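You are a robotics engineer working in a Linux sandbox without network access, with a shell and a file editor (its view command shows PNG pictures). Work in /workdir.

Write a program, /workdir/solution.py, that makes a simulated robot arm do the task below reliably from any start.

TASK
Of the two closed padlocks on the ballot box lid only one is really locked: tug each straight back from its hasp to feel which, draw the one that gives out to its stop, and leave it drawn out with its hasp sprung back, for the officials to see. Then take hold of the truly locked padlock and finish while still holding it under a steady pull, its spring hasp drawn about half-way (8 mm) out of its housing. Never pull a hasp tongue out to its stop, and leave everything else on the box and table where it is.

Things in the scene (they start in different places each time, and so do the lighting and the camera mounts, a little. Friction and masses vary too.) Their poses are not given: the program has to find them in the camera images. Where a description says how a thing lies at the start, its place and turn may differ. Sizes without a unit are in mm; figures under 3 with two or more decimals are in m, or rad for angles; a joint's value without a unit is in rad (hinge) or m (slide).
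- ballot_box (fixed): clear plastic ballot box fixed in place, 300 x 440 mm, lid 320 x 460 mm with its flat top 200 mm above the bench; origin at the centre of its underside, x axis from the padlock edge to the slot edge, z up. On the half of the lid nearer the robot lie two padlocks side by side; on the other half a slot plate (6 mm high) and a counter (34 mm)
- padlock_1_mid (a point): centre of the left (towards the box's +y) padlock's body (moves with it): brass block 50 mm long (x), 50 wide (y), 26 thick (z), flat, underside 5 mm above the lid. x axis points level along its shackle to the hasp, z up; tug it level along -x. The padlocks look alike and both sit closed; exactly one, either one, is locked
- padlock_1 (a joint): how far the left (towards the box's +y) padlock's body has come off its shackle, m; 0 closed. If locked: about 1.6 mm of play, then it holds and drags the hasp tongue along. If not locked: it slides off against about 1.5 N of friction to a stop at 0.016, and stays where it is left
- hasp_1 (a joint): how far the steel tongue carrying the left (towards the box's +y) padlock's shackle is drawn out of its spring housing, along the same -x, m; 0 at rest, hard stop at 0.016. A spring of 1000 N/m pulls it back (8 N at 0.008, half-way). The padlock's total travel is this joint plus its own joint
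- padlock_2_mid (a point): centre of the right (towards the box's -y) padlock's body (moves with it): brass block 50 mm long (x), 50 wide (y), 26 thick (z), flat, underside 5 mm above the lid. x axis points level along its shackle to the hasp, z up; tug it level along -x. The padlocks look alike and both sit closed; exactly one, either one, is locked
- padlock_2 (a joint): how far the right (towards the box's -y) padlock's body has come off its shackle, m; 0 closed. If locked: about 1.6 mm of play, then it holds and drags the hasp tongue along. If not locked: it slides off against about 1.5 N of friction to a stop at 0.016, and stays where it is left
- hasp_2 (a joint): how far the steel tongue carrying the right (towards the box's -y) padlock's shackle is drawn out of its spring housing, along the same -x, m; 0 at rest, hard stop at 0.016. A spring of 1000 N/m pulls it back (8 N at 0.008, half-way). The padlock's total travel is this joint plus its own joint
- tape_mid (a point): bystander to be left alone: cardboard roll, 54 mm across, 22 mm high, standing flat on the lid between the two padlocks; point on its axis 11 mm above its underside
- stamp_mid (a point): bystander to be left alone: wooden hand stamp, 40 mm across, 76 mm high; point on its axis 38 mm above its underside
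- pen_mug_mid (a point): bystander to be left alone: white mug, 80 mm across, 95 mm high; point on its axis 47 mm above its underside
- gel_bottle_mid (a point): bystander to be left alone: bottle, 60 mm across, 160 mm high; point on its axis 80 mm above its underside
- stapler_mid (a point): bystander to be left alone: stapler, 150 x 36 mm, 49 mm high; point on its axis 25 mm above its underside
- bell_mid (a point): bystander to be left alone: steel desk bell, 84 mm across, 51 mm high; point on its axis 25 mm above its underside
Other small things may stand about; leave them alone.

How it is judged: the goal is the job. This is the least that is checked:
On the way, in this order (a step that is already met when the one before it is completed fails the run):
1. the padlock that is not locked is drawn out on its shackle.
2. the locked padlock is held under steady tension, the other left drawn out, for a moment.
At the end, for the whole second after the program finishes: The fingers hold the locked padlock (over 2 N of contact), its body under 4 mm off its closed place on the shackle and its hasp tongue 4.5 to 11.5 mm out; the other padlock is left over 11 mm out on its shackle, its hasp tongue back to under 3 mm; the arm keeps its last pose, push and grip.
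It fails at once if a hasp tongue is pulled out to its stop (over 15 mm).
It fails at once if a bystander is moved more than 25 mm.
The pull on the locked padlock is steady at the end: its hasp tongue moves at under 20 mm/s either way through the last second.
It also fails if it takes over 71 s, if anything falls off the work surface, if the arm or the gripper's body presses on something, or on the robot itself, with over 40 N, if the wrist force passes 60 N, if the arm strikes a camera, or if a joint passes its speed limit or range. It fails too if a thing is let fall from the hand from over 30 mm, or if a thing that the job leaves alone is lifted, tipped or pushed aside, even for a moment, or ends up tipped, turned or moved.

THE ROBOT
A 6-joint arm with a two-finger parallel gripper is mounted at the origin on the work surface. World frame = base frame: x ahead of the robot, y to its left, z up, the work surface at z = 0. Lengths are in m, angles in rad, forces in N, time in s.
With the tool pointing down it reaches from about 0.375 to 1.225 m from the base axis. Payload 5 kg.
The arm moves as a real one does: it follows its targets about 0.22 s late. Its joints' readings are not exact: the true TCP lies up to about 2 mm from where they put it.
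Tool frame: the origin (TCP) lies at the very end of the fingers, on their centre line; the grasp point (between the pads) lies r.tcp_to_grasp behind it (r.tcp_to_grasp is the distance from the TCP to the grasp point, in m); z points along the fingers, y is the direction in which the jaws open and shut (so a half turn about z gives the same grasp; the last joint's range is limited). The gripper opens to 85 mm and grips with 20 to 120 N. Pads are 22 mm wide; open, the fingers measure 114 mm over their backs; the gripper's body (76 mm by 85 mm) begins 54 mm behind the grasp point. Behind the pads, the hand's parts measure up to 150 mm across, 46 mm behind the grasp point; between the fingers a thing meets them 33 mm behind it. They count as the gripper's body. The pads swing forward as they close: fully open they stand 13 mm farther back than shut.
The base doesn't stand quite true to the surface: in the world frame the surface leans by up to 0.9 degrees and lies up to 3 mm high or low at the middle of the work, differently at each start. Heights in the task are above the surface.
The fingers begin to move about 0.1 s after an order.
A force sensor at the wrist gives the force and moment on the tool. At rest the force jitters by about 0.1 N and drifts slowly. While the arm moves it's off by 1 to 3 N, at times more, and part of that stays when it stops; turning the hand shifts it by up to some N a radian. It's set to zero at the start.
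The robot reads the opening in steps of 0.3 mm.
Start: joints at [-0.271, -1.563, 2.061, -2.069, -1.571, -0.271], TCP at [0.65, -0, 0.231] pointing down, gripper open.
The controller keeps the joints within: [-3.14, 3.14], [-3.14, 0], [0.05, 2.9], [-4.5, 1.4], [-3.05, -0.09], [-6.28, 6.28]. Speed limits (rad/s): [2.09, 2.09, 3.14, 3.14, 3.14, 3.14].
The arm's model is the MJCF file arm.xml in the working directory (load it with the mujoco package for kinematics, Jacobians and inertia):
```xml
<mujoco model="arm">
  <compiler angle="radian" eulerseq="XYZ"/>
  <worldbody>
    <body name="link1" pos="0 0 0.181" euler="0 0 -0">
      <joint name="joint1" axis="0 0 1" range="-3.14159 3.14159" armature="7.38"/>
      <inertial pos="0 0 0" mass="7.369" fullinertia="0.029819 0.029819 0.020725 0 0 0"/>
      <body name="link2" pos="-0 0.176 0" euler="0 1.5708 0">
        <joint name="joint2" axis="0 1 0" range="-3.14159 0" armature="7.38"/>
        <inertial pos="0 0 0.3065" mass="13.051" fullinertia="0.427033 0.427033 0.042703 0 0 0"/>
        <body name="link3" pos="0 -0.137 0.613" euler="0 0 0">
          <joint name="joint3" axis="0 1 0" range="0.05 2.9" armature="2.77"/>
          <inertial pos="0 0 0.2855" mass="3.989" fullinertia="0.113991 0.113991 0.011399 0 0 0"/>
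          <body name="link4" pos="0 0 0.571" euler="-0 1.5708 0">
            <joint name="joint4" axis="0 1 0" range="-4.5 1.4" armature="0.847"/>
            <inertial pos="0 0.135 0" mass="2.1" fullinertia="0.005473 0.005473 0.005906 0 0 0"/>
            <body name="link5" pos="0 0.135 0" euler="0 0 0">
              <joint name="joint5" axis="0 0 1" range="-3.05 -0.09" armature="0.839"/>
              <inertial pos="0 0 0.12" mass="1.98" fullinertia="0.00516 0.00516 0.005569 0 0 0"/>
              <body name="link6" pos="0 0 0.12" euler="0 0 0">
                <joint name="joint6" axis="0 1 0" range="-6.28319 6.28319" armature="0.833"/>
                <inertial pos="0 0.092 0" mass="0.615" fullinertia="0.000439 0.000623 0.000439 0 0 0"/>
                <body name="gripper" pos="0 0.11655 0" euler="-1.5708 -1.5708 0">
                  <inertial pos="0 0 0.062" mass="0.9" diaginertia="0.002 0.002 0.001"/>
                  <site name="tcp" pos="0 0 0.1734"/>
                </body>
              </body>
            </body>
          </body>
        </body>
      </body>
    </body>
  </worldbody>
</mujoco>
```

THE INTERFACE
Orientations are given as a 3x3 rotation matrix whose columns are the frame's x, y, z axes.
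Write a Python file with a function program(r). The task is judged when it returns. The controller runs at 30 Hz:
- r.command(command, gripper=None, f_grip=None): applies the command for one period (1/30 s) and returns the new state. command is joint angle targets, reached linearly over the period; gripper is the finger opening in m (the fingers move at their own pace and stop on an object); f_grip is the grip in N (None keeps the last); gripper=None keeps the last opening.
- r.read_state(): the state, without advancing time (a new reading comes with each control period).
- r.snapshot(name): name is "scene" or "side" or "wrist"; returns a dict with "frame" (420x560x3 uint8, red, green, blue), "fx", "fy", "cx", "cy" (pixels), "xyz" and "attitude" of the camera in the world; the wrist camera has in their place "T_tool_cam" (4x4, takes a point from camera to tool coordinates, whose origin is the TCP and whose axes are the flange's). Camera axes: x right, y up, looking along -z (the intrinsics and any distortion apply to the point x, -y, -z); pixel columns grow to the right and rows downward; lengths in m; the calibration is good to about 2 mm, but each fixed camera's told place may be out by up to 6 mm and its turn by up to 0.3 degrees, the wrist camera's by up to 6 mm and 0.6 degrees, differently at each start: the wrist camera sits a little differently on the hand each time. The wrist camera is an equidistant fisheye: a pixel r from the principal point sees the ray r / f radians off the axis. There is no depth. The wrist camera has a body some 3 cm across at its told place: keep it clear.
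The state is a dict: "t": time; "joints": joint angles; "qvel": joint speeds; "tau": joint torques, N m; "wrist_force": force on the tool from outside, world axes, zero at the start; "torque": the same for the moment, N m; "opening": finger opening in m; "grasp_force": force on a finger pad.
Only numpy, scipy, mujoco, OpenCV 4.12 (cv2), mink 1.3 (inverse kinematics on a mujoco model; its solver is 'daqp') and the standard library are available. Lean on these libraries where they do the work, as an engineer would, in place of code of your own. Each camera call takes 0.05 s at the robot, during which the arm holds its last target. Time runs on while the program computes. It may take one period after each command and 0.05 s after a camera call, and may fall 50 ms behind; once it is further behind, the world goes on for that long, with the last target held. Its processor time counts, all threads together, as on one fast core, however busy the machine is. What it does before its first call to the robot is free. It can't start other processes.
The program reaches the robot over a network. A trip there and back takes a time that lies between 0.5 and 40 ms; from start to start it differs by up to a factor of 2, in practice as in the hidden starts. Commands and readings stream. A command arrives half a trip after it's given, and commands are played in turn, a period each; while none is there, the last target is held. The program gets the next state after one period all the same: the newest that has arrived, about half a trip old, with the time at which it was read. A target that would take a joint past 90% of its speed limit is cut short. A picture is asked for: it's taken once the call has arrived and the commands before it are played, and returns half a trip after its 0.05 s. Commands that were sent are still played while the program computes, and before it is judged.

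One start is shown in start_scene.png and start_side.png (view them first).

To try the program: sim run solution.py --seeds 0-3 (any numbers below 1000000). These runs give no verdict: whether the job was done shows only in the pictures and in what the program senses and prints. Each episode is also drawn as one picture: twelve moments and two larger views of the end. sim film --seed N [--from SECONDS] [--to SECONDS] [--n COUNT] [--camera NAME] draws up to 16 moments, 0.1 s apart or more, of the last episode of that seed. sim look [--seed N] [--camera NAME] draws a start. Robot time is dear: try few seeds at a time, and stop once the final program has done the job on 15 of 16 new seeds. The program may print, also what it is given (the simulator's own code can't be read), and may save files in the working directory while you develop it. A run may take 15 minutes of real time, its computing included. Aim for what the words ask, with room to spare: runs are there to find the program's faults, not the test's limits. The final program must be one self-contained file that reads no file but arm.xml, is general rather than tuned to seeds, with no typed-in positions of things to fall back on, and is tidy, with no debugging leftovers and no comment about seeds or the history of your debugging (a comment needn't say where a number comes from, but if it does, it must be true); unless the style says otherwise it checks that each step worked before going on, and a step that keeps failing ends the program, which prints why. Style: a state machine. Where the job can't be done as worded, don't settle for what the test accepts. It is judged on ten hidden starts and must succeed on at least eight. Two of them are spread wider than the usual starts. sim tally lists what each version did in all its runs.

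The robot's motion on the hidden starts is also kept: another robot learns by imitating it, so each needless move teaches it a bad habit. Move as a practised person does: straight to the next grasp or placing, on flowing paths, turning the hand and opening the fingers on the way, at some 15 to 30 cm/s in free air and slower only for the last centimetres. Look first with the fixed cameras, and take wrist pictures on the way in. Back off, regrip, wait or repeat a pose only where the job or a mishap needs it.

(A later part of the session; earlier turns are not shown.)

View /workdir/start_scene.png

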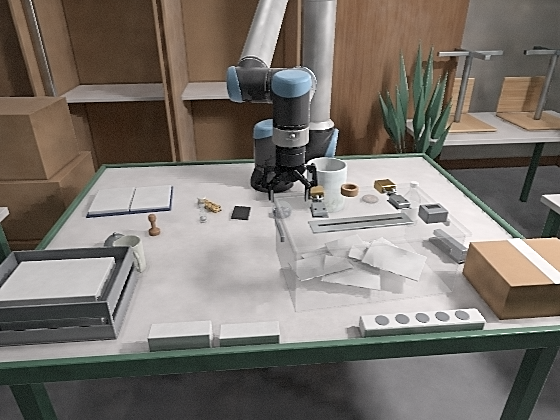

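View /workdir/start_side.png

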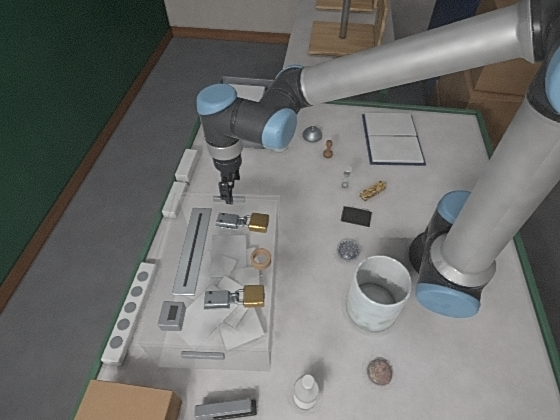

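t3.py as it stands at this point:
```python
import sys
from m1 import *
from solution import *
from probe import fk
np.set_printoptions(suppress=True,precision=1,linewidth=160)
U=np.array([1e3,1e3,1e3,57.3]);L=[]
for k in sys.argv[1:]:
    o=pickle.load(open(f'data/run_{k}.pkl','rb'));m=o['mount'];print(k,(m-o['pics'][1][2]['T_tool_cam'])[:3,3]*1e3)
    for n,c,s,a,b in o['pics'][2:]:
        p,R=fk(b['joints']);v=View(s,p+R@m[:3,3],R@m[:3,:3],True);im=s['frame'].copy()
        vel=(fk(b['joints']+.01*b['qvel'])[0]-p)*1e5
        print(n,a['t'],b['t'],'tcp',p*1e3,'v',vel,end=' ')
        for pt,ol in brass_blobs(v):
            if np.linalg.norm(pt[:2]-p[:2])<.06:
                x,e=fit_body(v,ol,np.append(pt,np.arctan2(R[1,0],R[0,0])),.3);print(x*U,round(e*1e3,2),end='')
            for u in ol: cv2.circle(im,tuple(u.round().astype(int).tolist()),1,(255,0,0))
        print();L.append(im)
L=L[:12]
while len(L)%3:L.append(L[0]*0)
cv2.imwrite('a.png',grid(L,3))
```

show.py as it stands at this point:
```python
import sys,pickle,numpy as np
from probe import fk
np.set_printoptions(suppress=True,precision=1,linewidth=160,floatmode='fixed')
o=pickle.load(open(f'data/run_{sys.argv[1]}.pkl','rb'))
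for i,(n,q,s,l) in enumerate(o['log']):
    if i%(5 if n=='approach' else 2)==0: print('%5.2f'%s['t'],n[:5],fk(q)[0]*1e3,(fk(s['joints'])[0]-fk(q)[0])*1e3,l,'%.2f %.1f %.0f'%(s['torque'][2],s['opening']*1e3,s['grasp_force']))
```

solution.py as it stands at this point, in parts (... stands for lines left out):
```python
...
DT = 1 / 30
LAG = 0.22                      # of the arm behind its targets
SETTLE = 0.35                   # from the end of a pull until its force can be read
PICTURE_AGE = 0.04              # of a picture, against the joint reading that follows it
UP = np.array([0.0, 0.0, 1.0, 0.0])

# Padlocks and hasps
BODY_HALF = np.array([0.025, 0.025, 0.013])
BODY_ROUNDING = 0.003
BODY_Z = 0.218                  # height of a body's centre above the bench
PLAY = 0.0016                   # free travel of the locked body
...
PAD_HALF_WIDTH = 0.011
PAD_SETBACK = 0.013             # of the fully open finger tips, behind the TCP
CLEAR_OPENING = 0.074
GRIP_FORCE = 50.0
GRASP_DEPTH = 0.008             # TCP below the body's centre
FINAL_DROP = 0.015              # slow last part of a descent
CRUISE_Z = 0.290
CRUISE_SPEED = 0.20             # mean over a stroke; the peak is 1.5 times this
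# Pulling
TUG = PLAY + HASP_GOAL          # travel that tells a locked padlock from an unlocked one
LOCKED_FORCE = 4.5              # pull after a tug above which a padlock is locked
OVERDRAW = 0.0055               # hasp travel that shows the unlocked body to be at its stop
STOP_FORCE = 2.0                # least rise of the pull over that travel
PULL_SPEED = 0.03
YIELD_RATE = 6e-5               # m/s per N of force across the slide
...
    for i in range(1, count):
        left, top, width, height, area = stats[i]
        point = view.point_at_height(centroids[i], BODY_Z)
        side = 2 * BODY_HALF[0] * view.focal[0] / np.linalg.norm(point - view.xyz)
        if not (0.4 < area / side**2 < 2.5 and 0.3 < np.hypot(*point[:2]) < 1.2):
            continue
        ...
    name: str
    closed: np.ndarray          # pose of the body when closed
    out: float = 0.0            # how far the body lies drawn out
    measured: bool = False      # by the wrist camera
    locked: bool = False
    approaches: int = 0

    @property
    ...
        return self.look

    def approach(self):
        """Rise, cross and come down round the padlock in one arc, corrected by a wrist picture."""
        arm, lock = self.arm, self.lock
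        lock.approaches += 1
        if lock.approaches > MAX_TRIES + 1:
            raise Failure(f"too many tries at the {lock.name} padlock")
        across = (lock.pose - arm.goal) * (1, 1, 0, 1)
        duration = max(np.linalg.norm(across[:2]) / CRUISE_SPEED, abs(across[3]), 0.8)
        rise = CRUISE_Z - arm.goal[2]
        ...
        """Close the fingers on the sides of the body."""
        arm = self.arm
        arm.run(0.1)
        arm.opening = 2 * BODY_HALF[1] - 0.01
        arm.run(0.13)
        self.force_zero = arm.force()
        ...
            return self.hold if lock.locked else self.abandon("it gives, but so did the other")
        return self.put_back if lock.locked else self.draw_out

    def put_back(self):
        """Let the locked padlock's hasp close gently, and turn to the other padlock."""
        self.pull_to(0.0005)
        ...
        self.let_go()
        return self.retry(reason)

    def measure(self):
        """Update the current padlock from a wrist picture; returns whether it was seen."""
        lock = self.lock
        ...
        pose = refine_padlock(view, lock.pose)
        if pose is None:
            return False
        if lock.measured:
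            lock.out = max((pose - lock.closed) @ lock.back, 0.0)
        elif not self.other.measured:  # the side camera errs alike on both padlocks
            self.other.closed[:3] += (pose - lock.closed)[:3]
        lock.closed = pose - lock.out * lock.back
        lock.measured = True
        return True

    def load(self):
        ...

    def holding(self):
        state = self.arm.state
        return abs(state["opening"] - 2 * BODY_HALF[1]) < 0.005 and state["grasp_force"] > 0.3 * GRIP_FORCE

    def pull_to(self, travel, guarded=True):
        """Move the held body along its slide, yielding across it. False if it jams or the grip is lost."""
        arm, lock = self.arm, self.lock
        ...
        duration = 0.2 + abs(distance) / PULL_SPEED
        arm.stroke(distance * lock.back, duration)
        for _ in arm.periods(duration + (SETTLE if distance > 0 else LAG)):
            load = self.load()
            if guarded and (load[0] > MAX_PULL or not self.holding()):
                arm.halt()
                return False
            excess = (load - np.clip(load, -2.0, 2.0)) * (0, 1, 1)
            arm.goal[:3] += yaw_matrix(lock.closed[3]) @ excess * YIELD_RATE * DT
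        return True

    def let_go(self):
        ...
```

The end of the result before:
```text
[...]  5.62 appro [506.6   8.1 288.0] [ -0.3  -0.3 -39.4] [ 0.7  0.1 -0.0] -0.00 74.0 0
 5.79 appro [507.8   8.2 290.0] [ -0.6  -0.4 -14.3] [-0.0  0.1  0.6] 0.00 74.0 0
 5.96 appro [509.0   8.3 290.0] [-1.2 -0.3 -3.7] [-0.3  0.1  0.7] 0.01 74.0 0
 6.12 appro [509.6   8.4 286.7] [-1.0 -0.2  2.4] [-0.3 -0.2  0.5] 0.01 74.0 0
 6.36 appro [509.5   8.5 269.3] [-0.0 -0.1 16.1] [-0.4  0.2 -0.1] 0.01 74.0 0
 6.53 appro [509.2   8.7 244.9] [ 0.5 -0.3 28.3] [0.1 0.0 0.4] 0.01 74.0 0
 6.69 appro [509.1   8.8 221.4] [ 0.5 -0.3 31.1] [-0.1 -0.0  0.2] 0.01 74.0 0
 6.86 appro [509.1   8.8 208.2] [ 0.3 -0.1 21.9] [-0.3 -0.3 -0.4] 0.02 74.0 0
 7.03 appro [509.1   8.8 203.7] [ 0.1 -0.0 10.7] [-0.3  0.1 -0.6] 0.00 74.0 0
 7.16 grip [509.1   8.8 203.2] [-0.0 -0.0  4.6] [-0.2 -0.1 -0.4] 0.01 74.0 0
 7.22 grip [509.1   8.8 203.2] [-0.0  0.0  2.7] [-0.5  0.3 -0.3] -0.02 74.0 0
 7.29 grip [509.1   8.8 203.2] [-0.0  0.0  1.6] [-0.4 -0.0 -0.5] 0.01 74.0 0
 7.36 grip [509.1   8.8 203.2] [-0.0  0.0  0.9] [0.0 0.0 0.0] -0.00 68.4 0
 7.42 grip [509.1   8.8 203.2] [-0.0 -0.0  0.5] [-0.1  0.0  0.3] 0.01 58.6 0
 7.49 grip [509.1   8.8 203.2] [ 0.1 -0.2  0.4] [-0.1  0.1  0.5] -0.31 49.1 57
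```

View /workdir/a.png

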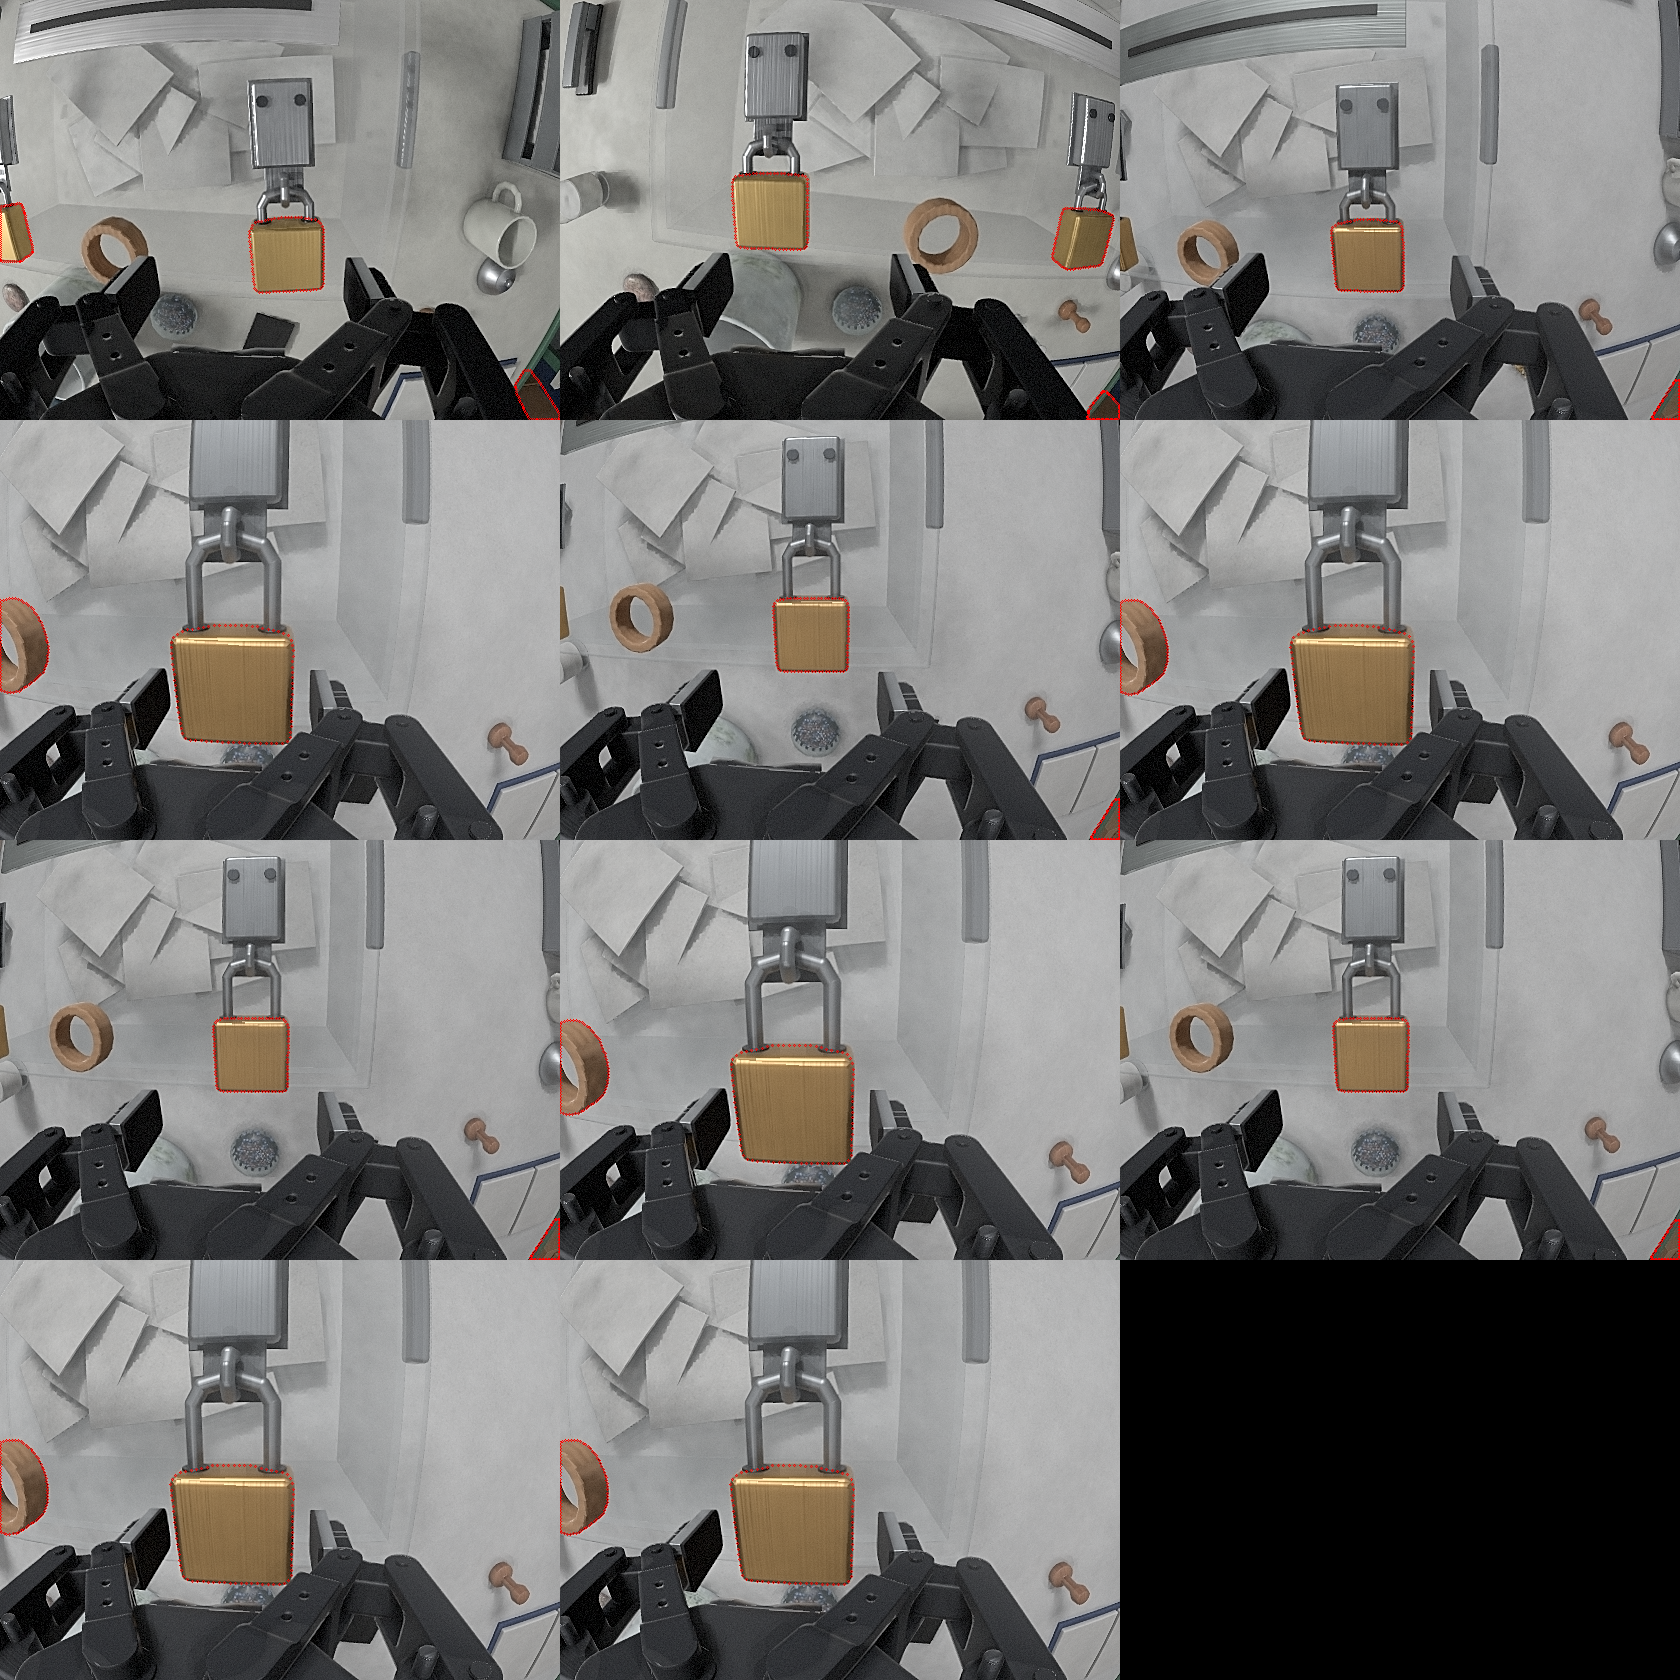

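```bash
cd /workdir; python - <<'E'
s=open('solution.py').read()
def rep(a,b):
    global s
    assert s.count(a)==1,a
    s=s.replace(a,b)
rep("PICTURE_AGE = 0.04 ","PICTURE_AGE = 0.065")
rep("GRIP_FORCE = 50.0","CLOSE_SPEED = 0.045\nGRIP_FORCE = 35.0")
rep("FINAL_DROP = 0.015 ","GRASP_BEHIND = 0.004            # and behind it, which keeps the whole body in the wrist camera's view\nFINAL_DROP = 0.015 ")
rep("OVERDRAW = 0.0055","OVERDRAW = 0.006 ")
rep("STOP_FORCE = 2.0","STOP_FORCE = 1.5")
rep("6e-5","9e-5")
rep("    measured: bool = False      # by the wrist camera\n    locked: bool = False\n","    handled: bool = False\n")
rep('''    @property
    def drawn''','''    @property
    def grasp(self):
        """Hand pose for the grasp; the seen and the nominal height are trusted equally."""
        return self.pose + GRASP_BEHIND * self.back + ((BODY_Z - self.closed[2]) / 2 - GRASP_DEPTH) * UP

    @property
    def drawn''')
a=s.index("        across = (lock.pose"); b=s.index("    def put_back")
s=s[:a]+'''        across = (lock.grasp - arm.goal) * (1, 1, 0, 1)
        duration = max(np.linalg.norm(across[:2]) / CRUISE_SPEED, abs(across[3]), 0.8)
        rise = CRUISE_Z - arm.goal[2]
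        delay = 0.27 if arm.goal[2] < BODY_Z + 0.005 else 0.13
        arm.stroke(rise * UP, 0.55 if rise > 0 else duration)
        arm.stroke(across, duration, delay)
        if self.bumps(delay + duration - 0.13):
            return self.retry("the hand met something on the way")

        arm.stroke((lock.grasp[2] + FINAL_DROP - CRUISE_Z) * UP, 0.75)
        arm.stroke(-FINAL_DROP * UP, 0.6, 0.4)
        arm.run(0.2)
        if not lock.handled and not self.steer(0.35):
            return self.retry("not seen from above")
        arm.opening = CLEAR_OPENING
        if self.bumps(0.75):
            return self.retry("the fingers met something on the way down")
        if not self.steer(0.2):
            return self.retry("not seen between the fingers")
        return self.grip

    def grip(self):
        """Close the fingers gently on the sides of the body, letting it centre the hand."""
        arm = self.arm
        self.lock.handled = True
        self.grip_pose = arm.goal.copy()
        for _ in arm.periods(2.0):
            arm.opening = max(arm.opening - CLOSE_SPEED * DT, BODY_WIDTH - 0.01)
            if arm.state["opening"] > BODY_WIDTH + 0.01:
                self.force_zero = arm.force()
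            self.yield_across()
            if self.holding():
                arm.opening = BODY_WIDTH - 0.01
                return self.tug
        self.let_go()
        return self.retry("the fingers did not close on it")

    def tug(self):
        """Pull far enough to feel the hasp spring, if the padlock is locked."""
        if not self.pull_to(TUG):
            return self.abandon("the tug jammed or lost its grip")
        locked = self.pull() > LOCKED_FORCE
        print(f"{self.lock.name} padlock {'holds' if locked else 'gives'} ({self.pull():.1f} N)")
        if self.other.drawn:
            return self.hold if locked else self.abandon("it gives, but so did the other")
        return self.put_back if locked else self.draw_out

'''+s[b:]
rep("corrected by a wrist picture","steered by wrist pictures")
rep('''        if lock.measured:
            lock.out = max((pose - lock.closed) @ lock.back, 0.0)
        elif not self.other.measured:''','''        if lock.handled:
            lock.out = max((pose - lock.closed) @ lock.back, 0.0)
        elif not self.other.handled:''')
rep("        lock.measured = True\n","")
rep('''    def measure(self):''','''    def bumps(self, duration):
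        """Carry on moving for a time, but stop and return True if the hand meets something."""
        self.force_zero = self.arm.state["wrist_force"]
        bumped = self.arm.run(duration, until=lambda: np.linalg.norm(self.load()) > BUMP_FORCE)
        if bumped:
            self.arm.halt()
        return bumped

    def steer(self, duration):
        """Bend the path towards where the wrist camera sees the padlock; stop and return False if it does not."""
        seen = self.measure()
        if seen:
            self.arm.stroke(self.lock.grasp - self.arm.goal, duration)
        else:
            self.arm.halt()
        return seen

    def measure(self):''')
rep('''            load = self.load()
            if guarded and (load[0] > MAX_PULL''','''            if guarded and (self.pull() > MAX_PULL''')
rep('''            excess = (load - np.clip(load, -2.0, 2.0)) * (0, 1, 1)
            arm.goal[:3] += yaw_matrix(lock.closed[3]) @ excess * YIELD_RATE * DT
''','''            self.yield_across()
''')
rep('''    def pull_to(''','''    def yield_across(self):
        """Give way for one period to forces across the padlock's slide."""
        load = self.load()
        excess = (load - np.clip(load, -2.0, 2.0)) * (0, 1, 1)
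        self.arm.goal[:3] += yaw_matrix(self.lock.closed[3]) @ excess * YIELD_RATE * DT

    def pull_to(''')
s=s.replace("2 * BODY_HALF[1]","BODY_WIDTH").replace("2 * BODY_HALF[0]","BODY_WIDTH")
rep("BODY_ROUNDING = ","BODY_WIDTH = 2 * BODY_HALF[1]\nBODY_ROUNDING = ")
open('solution.py','w').write(s)
E
cat solution.py devtail.py > dev.py; sim run dev.py --seeds 0-1; python t3.py 0.41682 0.42902; python show.py 0.41682 | grep -v appro
```

View /workdir/a.png

```text
seed 0: ran (16.43 s)
  peaks (forces smoothed over 0.04 s; joint_speed as a share of its limit): {'wrist_N': 9.84, 'joint_speed': 0.27}
  printed:
    right padlock holds (6.7 N)
    left padlock gives (1.1 N)
    left padlock left 16.0 mm out
    right padlock holds (7.1 N)
    holding the right padlock at 7.1 N
    done at 14.55
    key 0.41682
seed 1: ran (11.4 s)
  peaks (forces smoothed over 0.04 s; joint_speed as a share of its limit): {'wrist_N': 9.13, 'joint_speed': 0.28}
  printed:
    right padlock gives (1.5 N)
    right padlock left 16.1 mm out
    left padlock holds (6.7 N)
    holding the left padlock at 6.7 N
    done at 9.525
    key 0.42902
seed 0 drawn, picture: /workdir/pics/film_18_0.png
seed 1 drawn, picture: /workdir/pics/film_18_1.png
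2 run
0.41682 [ 3.6 -1.2  3.6]
approach 1.2083 1.2917 tcp [ 527.2 -103.7  286.8] v [-70.3 -53.4 -43.6] [ 519.4 -116.8  213.5   14.8] 0.53
approach 2.025 2.1083 tcp [ 520.  -114.1  216. ] v [ -0.6   0.4 -47. ] [ 524.4 -113.4  213.7   14.4] 0.47
approach 6.2417 6.325 tcp [482.  127.1 286.7] v [-15.   77.8 -41.9] [480.8 149.4 214.   15. ] 0.3
approach 7.0583 7.1333 tcp [477.9 143.2 216.6] v [ -1.    1.  -48.1] [482.9 142.3 215.7  14.6] 0.52
leave_out 10.5 10.575 tcp [463.  136.9 210.4] v [0.5 0.3 0. ] [467.4 138.4 218.6  14.4] 0.51
approach 12.9417 13.0167 tcp [ 520.6 -114.4  216.6] v [ -0.7   0.2 -48.6] [ 523.7 -113.6  214.1   14.4] 0.48
end 15.05 15.125 tcp [ 511.7 -116.9  209.9] v [-0.1  0.4 -0.3] [ 515.8 -115.7  217.5   14.8] 0.74
0.42902 [3.2 5.2 2. ]
approach 1.125 1.1917 tcp [532.9   8.4 287.1] v [-83.3   7.7 -41.7] [520.7   9.6 209.8   3.9] 0.5
approach 1.925 1.9917 tcp [522.2   8.9 214.5] v [ -0.8   0.2 -49.2] [526.3   8.6 211.5   3.1] 0.55
leave_out 5.3583 5.425 tcp [505.8   7.5 208.4] v [ 0.9 -0.2  0.6] [510.3   8.  214.5   3.5] 0.54
approach 7.0917 7.1583 tcp [510.7 262.2 287. ] v [ -1.5  71.2 -42.5] [513.  278.5 208.    1. ] 0.24
approach 7.8917 7.9583 tcp [509.1 273.8 213.7] v [ -0.8   0.4 -48.6] [513.6 272.6 210.9   1.2] 0.57
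end 10.025 10.0917 tcp [500.6 272.2 208.4] v [ 0.3 -0.4  0.5] [505.  272.6 214.6   0.7] 0.77
 2.14 grip [ 520.0 -114.2  209.3] [-0.1  0.1  5.3] [ 0.4 -0.0 -0.7] 0.03 74.0 0
 2.21 grip [ 520.3 -114.3  209.3] [-0.3  0.2  3.3] [0.0 0.0 0.0] 0.03 74.0 0
 2.27 grip [ 520.5 -114.4  209.4] [-0.5  0.2  1.9] [0.0 0.0 0.0] 0.03 73.4 0
 2.34 grip [ 520.6 -114.4  209.4] [-0.5  0.2  1.0] [0.0 0.0 0.0] 0.02 70.4 0
 2.41 grip [ 520.6 -114.4  209.4] [-0.3  0.2  0.6] [0.0 0.0 0.0] 0.03 67.5 0
 2.48 grip [ 520.6 -114.4  209.4] [-0.2  0.1  0.3] [0.0 0.0 0.0] 0.01 64.5 0
 2.54 grip [ 520.6 -114.4  209.4] [-0.1  0.1  0.2] [0.0 0.0 0.0] 0.01 61.6 0
 2.61 grip [ 520.6 -114.4  209.4] [-0.1  0.1  0.1] [0.0 0.0 0.0] 0.02 58.6 0
 2.67 grip [ 520.6 -114.4  209.4] [-0.0  0.0  0.1] [ 0.2 -0.0  0.0] 0.02 55.6 0
 2.74 grip [ 520.6 -114.4  209.4] [-0.0  0.0  0.0] [0.3 0.0 0.0] 0.01 52.7 0
 2.81 grip [ 520.6 -114.4  209.4] [ 0.0 -0.1  0.1] [ 0.2 -0.0  0.0] -0.16 49.7 17
 2.88 tug [ 520.1 -114.5  209.4] [ 0.5 -0.1  0.2] [-1.5 -1.5  1.9] -0.05 49.4 36
 2.94 tug [ 519.0 -114.8  209.4] [1.6 0.1 0.2] [-3.1 -2.5  3.8] -0.07 49.4 36
 3.01 tug [ 517.5 -115.2  209.4] [3.0 0.5 0.3] [-2.1 -2.2  3.4] -0.10 49.4 36
 3.08 tug [ 515.7 -115.7  209.4] [4.3 0.8 0.3] [-0.2 -2.5  2.5] -0.11 49.4 36
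 3.14 tug [ 514.0 -116.1  209.4] [5.1 1.0 0.3] [ 1.3 -2.7  1.7] -0.10 49.4 36
 3.21 tug [ 512.5 -116.5  209.4] [5.4 1.1 0.3] [ 2.0 -2.8  1.1] -0.10 49.4 36
 3.27 tug [ 511.5 -116.8  209.4] [5.0 1.0 0.3] [ 2.2 -3.0  1.0] -0.10 49.4 36
 3.34 tug [ 511.3 -116.9  209.4] [3.9 0.8 0.3] [ 3.0 -2.9  0.7] -0.10 49.4 36
 3.41 tug [ 511.3 -116.9  209.4] [2.7 0.5 0.3] [ 4.1 -2.9  0.0] -0.10 49.4 36
 3.48 tug [ 511.3 -116.9  209.4] [1.8 0.3 0.3] [ 4.8 -2.9 -0.5] -0.10 49.4 36
 3.54 tug [ 511.3 -116.9  209.4] [1.2 0.1 0.3] [ 5.7 -2.5 -0.9] -0.09 49.4 36
 3.61 tug [ 511.3 -116.9  209.4] [0.9 0.0 0.3] [ 6.4 -2.4 -1.3] -0.10 49.4 36
 3.67 tug [ 511.3 -116.9  209.4] [ 0.7 -0.0  0.3] [ 6.6 -2.3 -1.6] -0.11 49.4 36
 3.74 put_b [ 511.7 -116.8  209.4] [ 0.2 -0.2  0.3] [ 6.8 -2.3 -1.8] -0.10 49.4 36
 3.81 put_b [ 512.8 -116.5  209.4] [-1.0 -0.4  0.3] [ 7.0 -2.3 -1.7] -0.10 49.4 36
 3.88 put_b [ 514.3 -116.1  209.4] [-2.3 -0.7  0.3] [ 7.0 -2.3 -1.7] -0.08 49.4 36
 3.94 put_b [ 516.1 -115.6  209.4] [-3.6 -1.1  0.3] [ 6.8 -2.1 -1.6] -0.06 49.4 36
 4.01 put_b [ 517.8 -115.2  209.4] [-4.4 -1.3  0.3] [ 6.3 -1.6 -1.1] -0.06 49.4 36
 4.08 put_b [ 519.1 -114.9  209.4] [-4.6 -1.4  0.3] [ 5.3 -1.2 -0.5] -0.04 49.4 37
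 4.14 put_b [ 520.0 -114.6  209.4] [-4.1 -1.3  0.3] [ 4.4 -1.1  0.4] -0.05 49.4 37
 4.21 put_b [ 520.1 -114.6  209.4] [-3.0 -1.0  0.2] [ 3.1 -1.4  1.0] -0.05 49.4 37
 4.28 put_b [ 520.1 -114.6  209.4] [-1.9 -0.7  0.2] [ 2.0 -1.4  1.6] -0.05 49.4 37
 4.34 put_b [ 520.1 -114.6  209.4] [-1.1 -0.5  0.2] [ 1.2 -1.3  2.1] -0.04 49.4 37
 4.41 put_b [ 520.1 -114.6  209.4] [-0.6 -0.4  0.2] [-0.2 -1.2  2.5] -0.04 49.4 37
 4.47 put_b [ 520.1 -114.6  209.4] [-0.3 -0.3  0.2] [-1.3 -1.1  2.9] -0.04 49.4 37
 4.54 put_b [ 520.1 -114.6  209.4] [-0.1 -0.2  0.2] [-1.3 -1.1  3.0] 0.01 50.0 12
 4.61 put_b [ 520.1 -114.6  209.4] [-0.1 -0.1  0.1] [-0.5 -0.8  1.5] 0.03 58.9 0
 7.17 grip [477.9 143.2 209.5] [-0.1  0.1  5.6] [ 0.7 -1.2 -0.7] 0.01 74.0 0
 7.23 grip [478.4 142.3 209.8] [-0.6  1.0  3.1] [0.0 0.0 0.0] 0.01 74.0 0
 7.30 grip [478.9 141.4 210.3] [-1.0  1.8  1.3] [0.0 0.0 0.0] 0.03 73.4 0
 7.37 grip [479.0 141.2 210.3] [-1.0  1.6  0.5] [0.0 0.0 0.0] 0.02 70.4 0
 7.43 grip [479.0 141.2 210.3] [-0.7  1.1  0.2] [0.0 0.0 0.0] 0.03 67.5 0
 7.50 grip [479.0 141.2 210.3] [-0.4  0.7  0.1] [0.0 0.0 0.0] 0.02 64.5 0
 7.57 grip [479.0 141.2 210.3] [-0.2  0.4  0.0] [0.0 0.0 0.0] 0.02 61.6 0
 7.63 grip [479.0 141.2 210.3] [-0.1  0.2  0.0] [0.0 0.0 0.0] 0.03 58.6 0
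 7.70 grip [479.0 141.2 210.3] [-0.1  0.1  0.0] [ 0.0  0.1 -0.1] 0.01 55.6 0
 7.77 grip [479.0 141.2 210.3] [-0.0  0.1  0.0] [ 0.1  0.2 -0.1] 0.01 52.7 0
 7.83 grip [479.0 141.2 210.3] [ 0.1 -0.2  0.1] [ 0.0 -0.5  0.5] -0.26 49.7 20
 7.90 tug [478.6 141.1 210.3] [ 0.5 -0.2  0.2] [-3.3 -3.6  3.8] -0.19 49.4 36
 7.97 tug [477.5 140.8 210.4] [1.6 0.1 0.2] [-6.1 -5.5  6.4] -0.18 49.4 36
 8.03 tug [476.0 140.4 210.4] [3.0 0.5 0.3] [-4.7 -4.7  5.7] -0.17 49.4 36
 8.10 tug [474.2 139.9 210.4] [4.3 0.9 0.3] [-1.7 -4.5  3.9] -0.14 49.4 36
 8.17 tug [472.5 139.4 210.4] [5.2 1.1 0.3] [ 0.8 -4.2  2.3] -0.14 49.4 36
 8.23 tug [471.0 139.0 210.4] [5.4 1.2 0.3] [ 1.3 -3.8  1.8] -0.13 49.4 36
 8.30 tug [470.0 138.8 210.4] [5.0 1.1 0.2] [ 1.3 -3.5  1.6] -0.11 49.4 36
 8.37 tug [469.8 138.7 210.4] [3.9 0.8 0.2] [ 1.3 -3.5  1.6] -0.10 49.4 36
 8.43 tug [469.8 138.7 210.4] [2.6 0.5 0.2] [ 1.0 -3.3  1.5] -0.09 49.4 36
 8.50 tug [469.8 138.7 210.4] [1.7 0.3 0.2] [ 0.7 -2.9  1.4] -0.09 49.4 36
 8.57 tug [469.8 138.7 210.4] [1.1 0.1 0.3] [ 0.9 -2.4  1.3] -0.11 49.4 36
 8.63 tug [469.8 138.7 210.4] [0.7 0.0 0.2] [ 1.3 -2.3  1.3] -0.10 49.4 36
 8.70 tug [469.8 138.7 210.4] [ 0.5 -0.0  0.2] [ 1.2 -2.3  1.1] -0.09 49.4 36
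 8.77 draw_ [469.4 138.6 210.4] [0.8 0.1 0.2] [ 1.2 -2.2  1.2] -0.09 49.4 36
 8.83 draw_ [468.3 138.3 210.4] [1.8 0.3 0.2] [ 1.3 -2.0  1.3] -0.08 49.4 36
 8.90 draw_ [466.8 137.9 210.4] [3.1 0.6 0.2] [ 1.2 -1.9  1.2] -0.10 49.4 36
 8.97 draw_ [464.9 137.4 210.4] [4.4 1.0 0.2] [ 1.1 -1.8  1.2] -0.08 49.4 36
 9.03 draw_ [463.0 136.9 210.4] [5.4 1.3 0.2] [ 1.0 -1.8  1.4] -0.08 49.4 36
 9.10 draw_ [461.1 136.4 210.4] [6.0 1.4 0.2] [ 0.9 -1.9  1.5] -0.06 49.4 36
 9.17 draw_ [459.5 136.0 210.4] [6.1 1.5 0.2] [ 1.0 -1.6  1.3] -0.06 49.4 36
 9.23 draw_ [458.3 135.7 210.4] [5.6 1.4 0.2] [ 1.2 -1.2  1.0] -0.05 49.4 36
 9.30 draw_ [457.8 135.5 210.4] [4.5 1.1 0.2] [ 1.3 -0.9  1.0] -0.05 49.4 36
 9.37 draw_ [457.8 135.5 210.4] [3.1 0.7 0.2] [ 1.5 -0.6  1.0] -0.05 49.4 36
 9.43 draw_ [457.8 135.5 210.4] [2.1 0.5 0.2] [ 2.4 -0.4  0.4] -0.02 49.4 36
 9.50 draw_ [457.8 135.5 210.4] [1.4 0.3 0.2] [ 3.4 -0.3 -0.2] -0.04 49.4 36
 9.57 draw_ [457.8 135.5 210.4] [0.9 0.2 0.2] [ 4.1 -0.3 -0.7] -0.04 49.4 36
 9.63 draw_ [457.8 135.5 210.4] [0.7 0.1 0.2] [ 4.7 -0.3 -1.0] -0.02 49.4 36
 9.70 leave [457.9 135.6 210.4] [0.4 0.1 0.2] [ 4.9 -0.3 -1.0] -0.03 49.4 36
 9.77 leave [458.7 135.8 210.4] [-0.4 -0.2  0.2] [ 4.9 -0.3 -1.1] -0.02 49.4 36
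 9.83 leave [459.9 136.1 210.4] [-1.6 -0.5  0.2] [ 4.9 -0.3 -1.1] -0.03 49.4 36
 9.90 leave [461.3 136.4 210.4] [-2.7 -0.7  0.2] [ 4.8 -0.3 -1.1] -0.02 49.4 36
 9.97 leave [462.5 136.7 210.4] [-3.3 -0.9  0.2] [ 4.3 -0.0 -0.8] -0.02 49.4 36
10.03 leave [463.1 136.9 210.4] [-3.0 -0.8  0.2] [ 3.5  0.1 -0.5] -0.02 49.4 36
10.10 leave [463.1 136.9 210.4] [-2.1 -0.6  0.2] [ 2.7  0.2 -0.1] -0.02 49.4 36
10.17 leave [463.1 136.9 210.4] [-1.3 -0.4  0.2] [2.2 0.3 0.5] -0.04 49.4 36
10.23 leave [463.1 136.9 210.4] [-0.7 -0.2  0.2] [1.5 0.3 1.1] -0.05 49.4 36
10.30 leave [463.1 136.9 210.4] [-0.4 -0.1  0.2] [0.8 0.2 1.4] -0.04 49.4 36
10.37 leave [463.1 136.9 210.4] [-0.1 -0.1  0.2] [ 0.5 -0.2  1.7] -0.04 49.4 36
10.43 leave [463.1 136.9 210.4] [-0.1 -0.0  0.1] [ 0.3 -0.2  1.5] 0.02 54.2 0
10.50 leave [463.1 136.9 210.4] [-0.1 -0.0  0.0] [-0.0  0.1  0.8] 0.01 63.6 0
13.05 grip [ 520.5 -114.4  209.5] [0.0 0.0 5.6] [-0.2  1.5 -1.3] 0.03 74.0 0
13.12 grip [ 520.2 -114.5  209.5] [0.3 0.1 3.5] [0.0 0.0 0.0] 0.02 74.0 0
13.18 grip [ 519.9 -114.5  209.6] [0.6 0.1 2.0] [0.0 0.0 0.0] 0.03 73.4 0
13.25 grip [ 519.8 -114.6  209.6] [0.5 0.1 1.1] [0.0 0.0 0.0] 0.02 70.4 0
13.32 grip [ 519.8 -114.6  209.6] [0.4 0.1 0.6] [0.0 0.0 0.0] 0.03 67.5 0
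13.38 grip [ 519.8 -114.6  209.6] [0.2 0.1 0.3] [0.0 0.0 0.0] 0.02 64.5 0
13.45 grip [ 519.8 -114.6  209.6] [0.1 0.0 0.2] [0.0 0.0 0.0] 0.02 61.6 0
13.52 grip [ 519.8 -114.6  209.6] [0.1 0.0 0.1] [0.0 0.0 0.0] 0.04 58.6 0
13.58 grip [ 519.8 -114.6  209.6] [0.0 0.0 0.1] [-0.1  0.1  0.1] 0.01 55.6 0
13.65 grip [ 519.8 -114.6  209.6] [ 0.0 -0.0  0.0] [0.0 0.1 0.1] 0.02 52.7 0
13.72 grip [ 519.8 -114.6  209.6] [ 0.1 -0.1  0.1] [0.1 0.0 0.0] -0.15 49.7 16
13.78 tug [ 519.4 -114.7  209.6] [ 0.6 -0.2  0.3] [-0.5 -1.8  1.3] -0.06 49.4 36
13.85 tug [ 518.3 -115.0  209.6] [1.7 0.1 0.3] [-0.8 -3.2  2.4] -0.05 49.4 36
13.92 tug [ 516.8 -115.4  209.6] [3.0 0.5 0.3] [ 0.1 -2.9  2.0] -0.06 49.4 36
13.98 tug [ 515.1 -115.8  209.6] [4.2 0.8 0.3] [ 0.5 -2.8  1.7] -0.04 49.4 36
14.05 tug [ 513.4 -116.2  209.6] [5.0 1.0 0.3] [ 1.0 -2.7  1.7] -0.04 49.4 36
14.12 tug [ 512.1 -116.6  209.6] [5.1 1.0 0.3] [ 1.7 -2.5  1.5] -0.05 49.4 36
14.18 tug [ 511.3 -116.8  209.6] [4.6 0.9 0.3] [ 2.5 -2.3  1.1] -0.06 49.4 36
14.25 tug [ 511.3 -116.8  209.6] [3.4 0.6 0.3] [ 3.6 -2.5  0.5] -0.04 49.4 36
14.32 tug [ 511.3 -116.8  209.6] [2.3 0.3 0.3] [ 4.7 -2.7 -0.1] -0.06 49.4 36
14.38 tug [ 511.3 -116.8  209.6] [1.6 0.2 0.3] [ 5.6 -2.7 -0.7] -0.06 49.4 36
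14.45 tug [ 511.3 -116.8  209.6] [1.1 0.0 0.3] [ 6.4 -2.9 -1.1] -0.05 49.4 36
14.52 tug [ 511.3 -116.8  209.6] [ 0.8 -0.0  0.3] [ 6.9 -3.0 -1.4] -0.06 49.4 36
14.58 end [ 511.3 -116.8  209.6] [ 0.7 -0.1  0.3] [ 7.1 -3.0 -1.5] -0.07 49.4 36
14.65 end [ 511.3 -116.8  209.6] [ 0.6 -0.1  0.3] [ 7.4 -3.0 -1.6] -0.06 49.4 36
14.72 end [ 511.3 -116.8  209.6] [ 0.5 -0.1  0.3] [ 7.4 -3.1 -1.8] -0.07 49.4 36
14.78 end [ 511.3 -116.8  209.6] [ 0.5 -0.1  0.3] [ 7.4 -3.1 -1.7] -0.07 49.4 36
14.85 end [ 511.3 -116.8  209.6] [ 0.5 -0.1  0.3] [ 7.5 -3.0 -1.7] -0.06 49.4 36
14.92 end [ 511.3 -116.8  209.6] [ 0.5 -0.1  0.3] [ 7.5 -3.0 -1.8] -0.07 49.4 36
14.98 end [ 511.3 -116.8  209.6] [ 0.5 -0.1  0.3] [ 7.6 -3.1 -1.8] -0.07 49.4 36
15.05 end [ 511.3 -116.8  209.6] [ 0.5 -0.1  0.3] [ 7.5 -3.0 -1.8] -0.07 49.4 36
```

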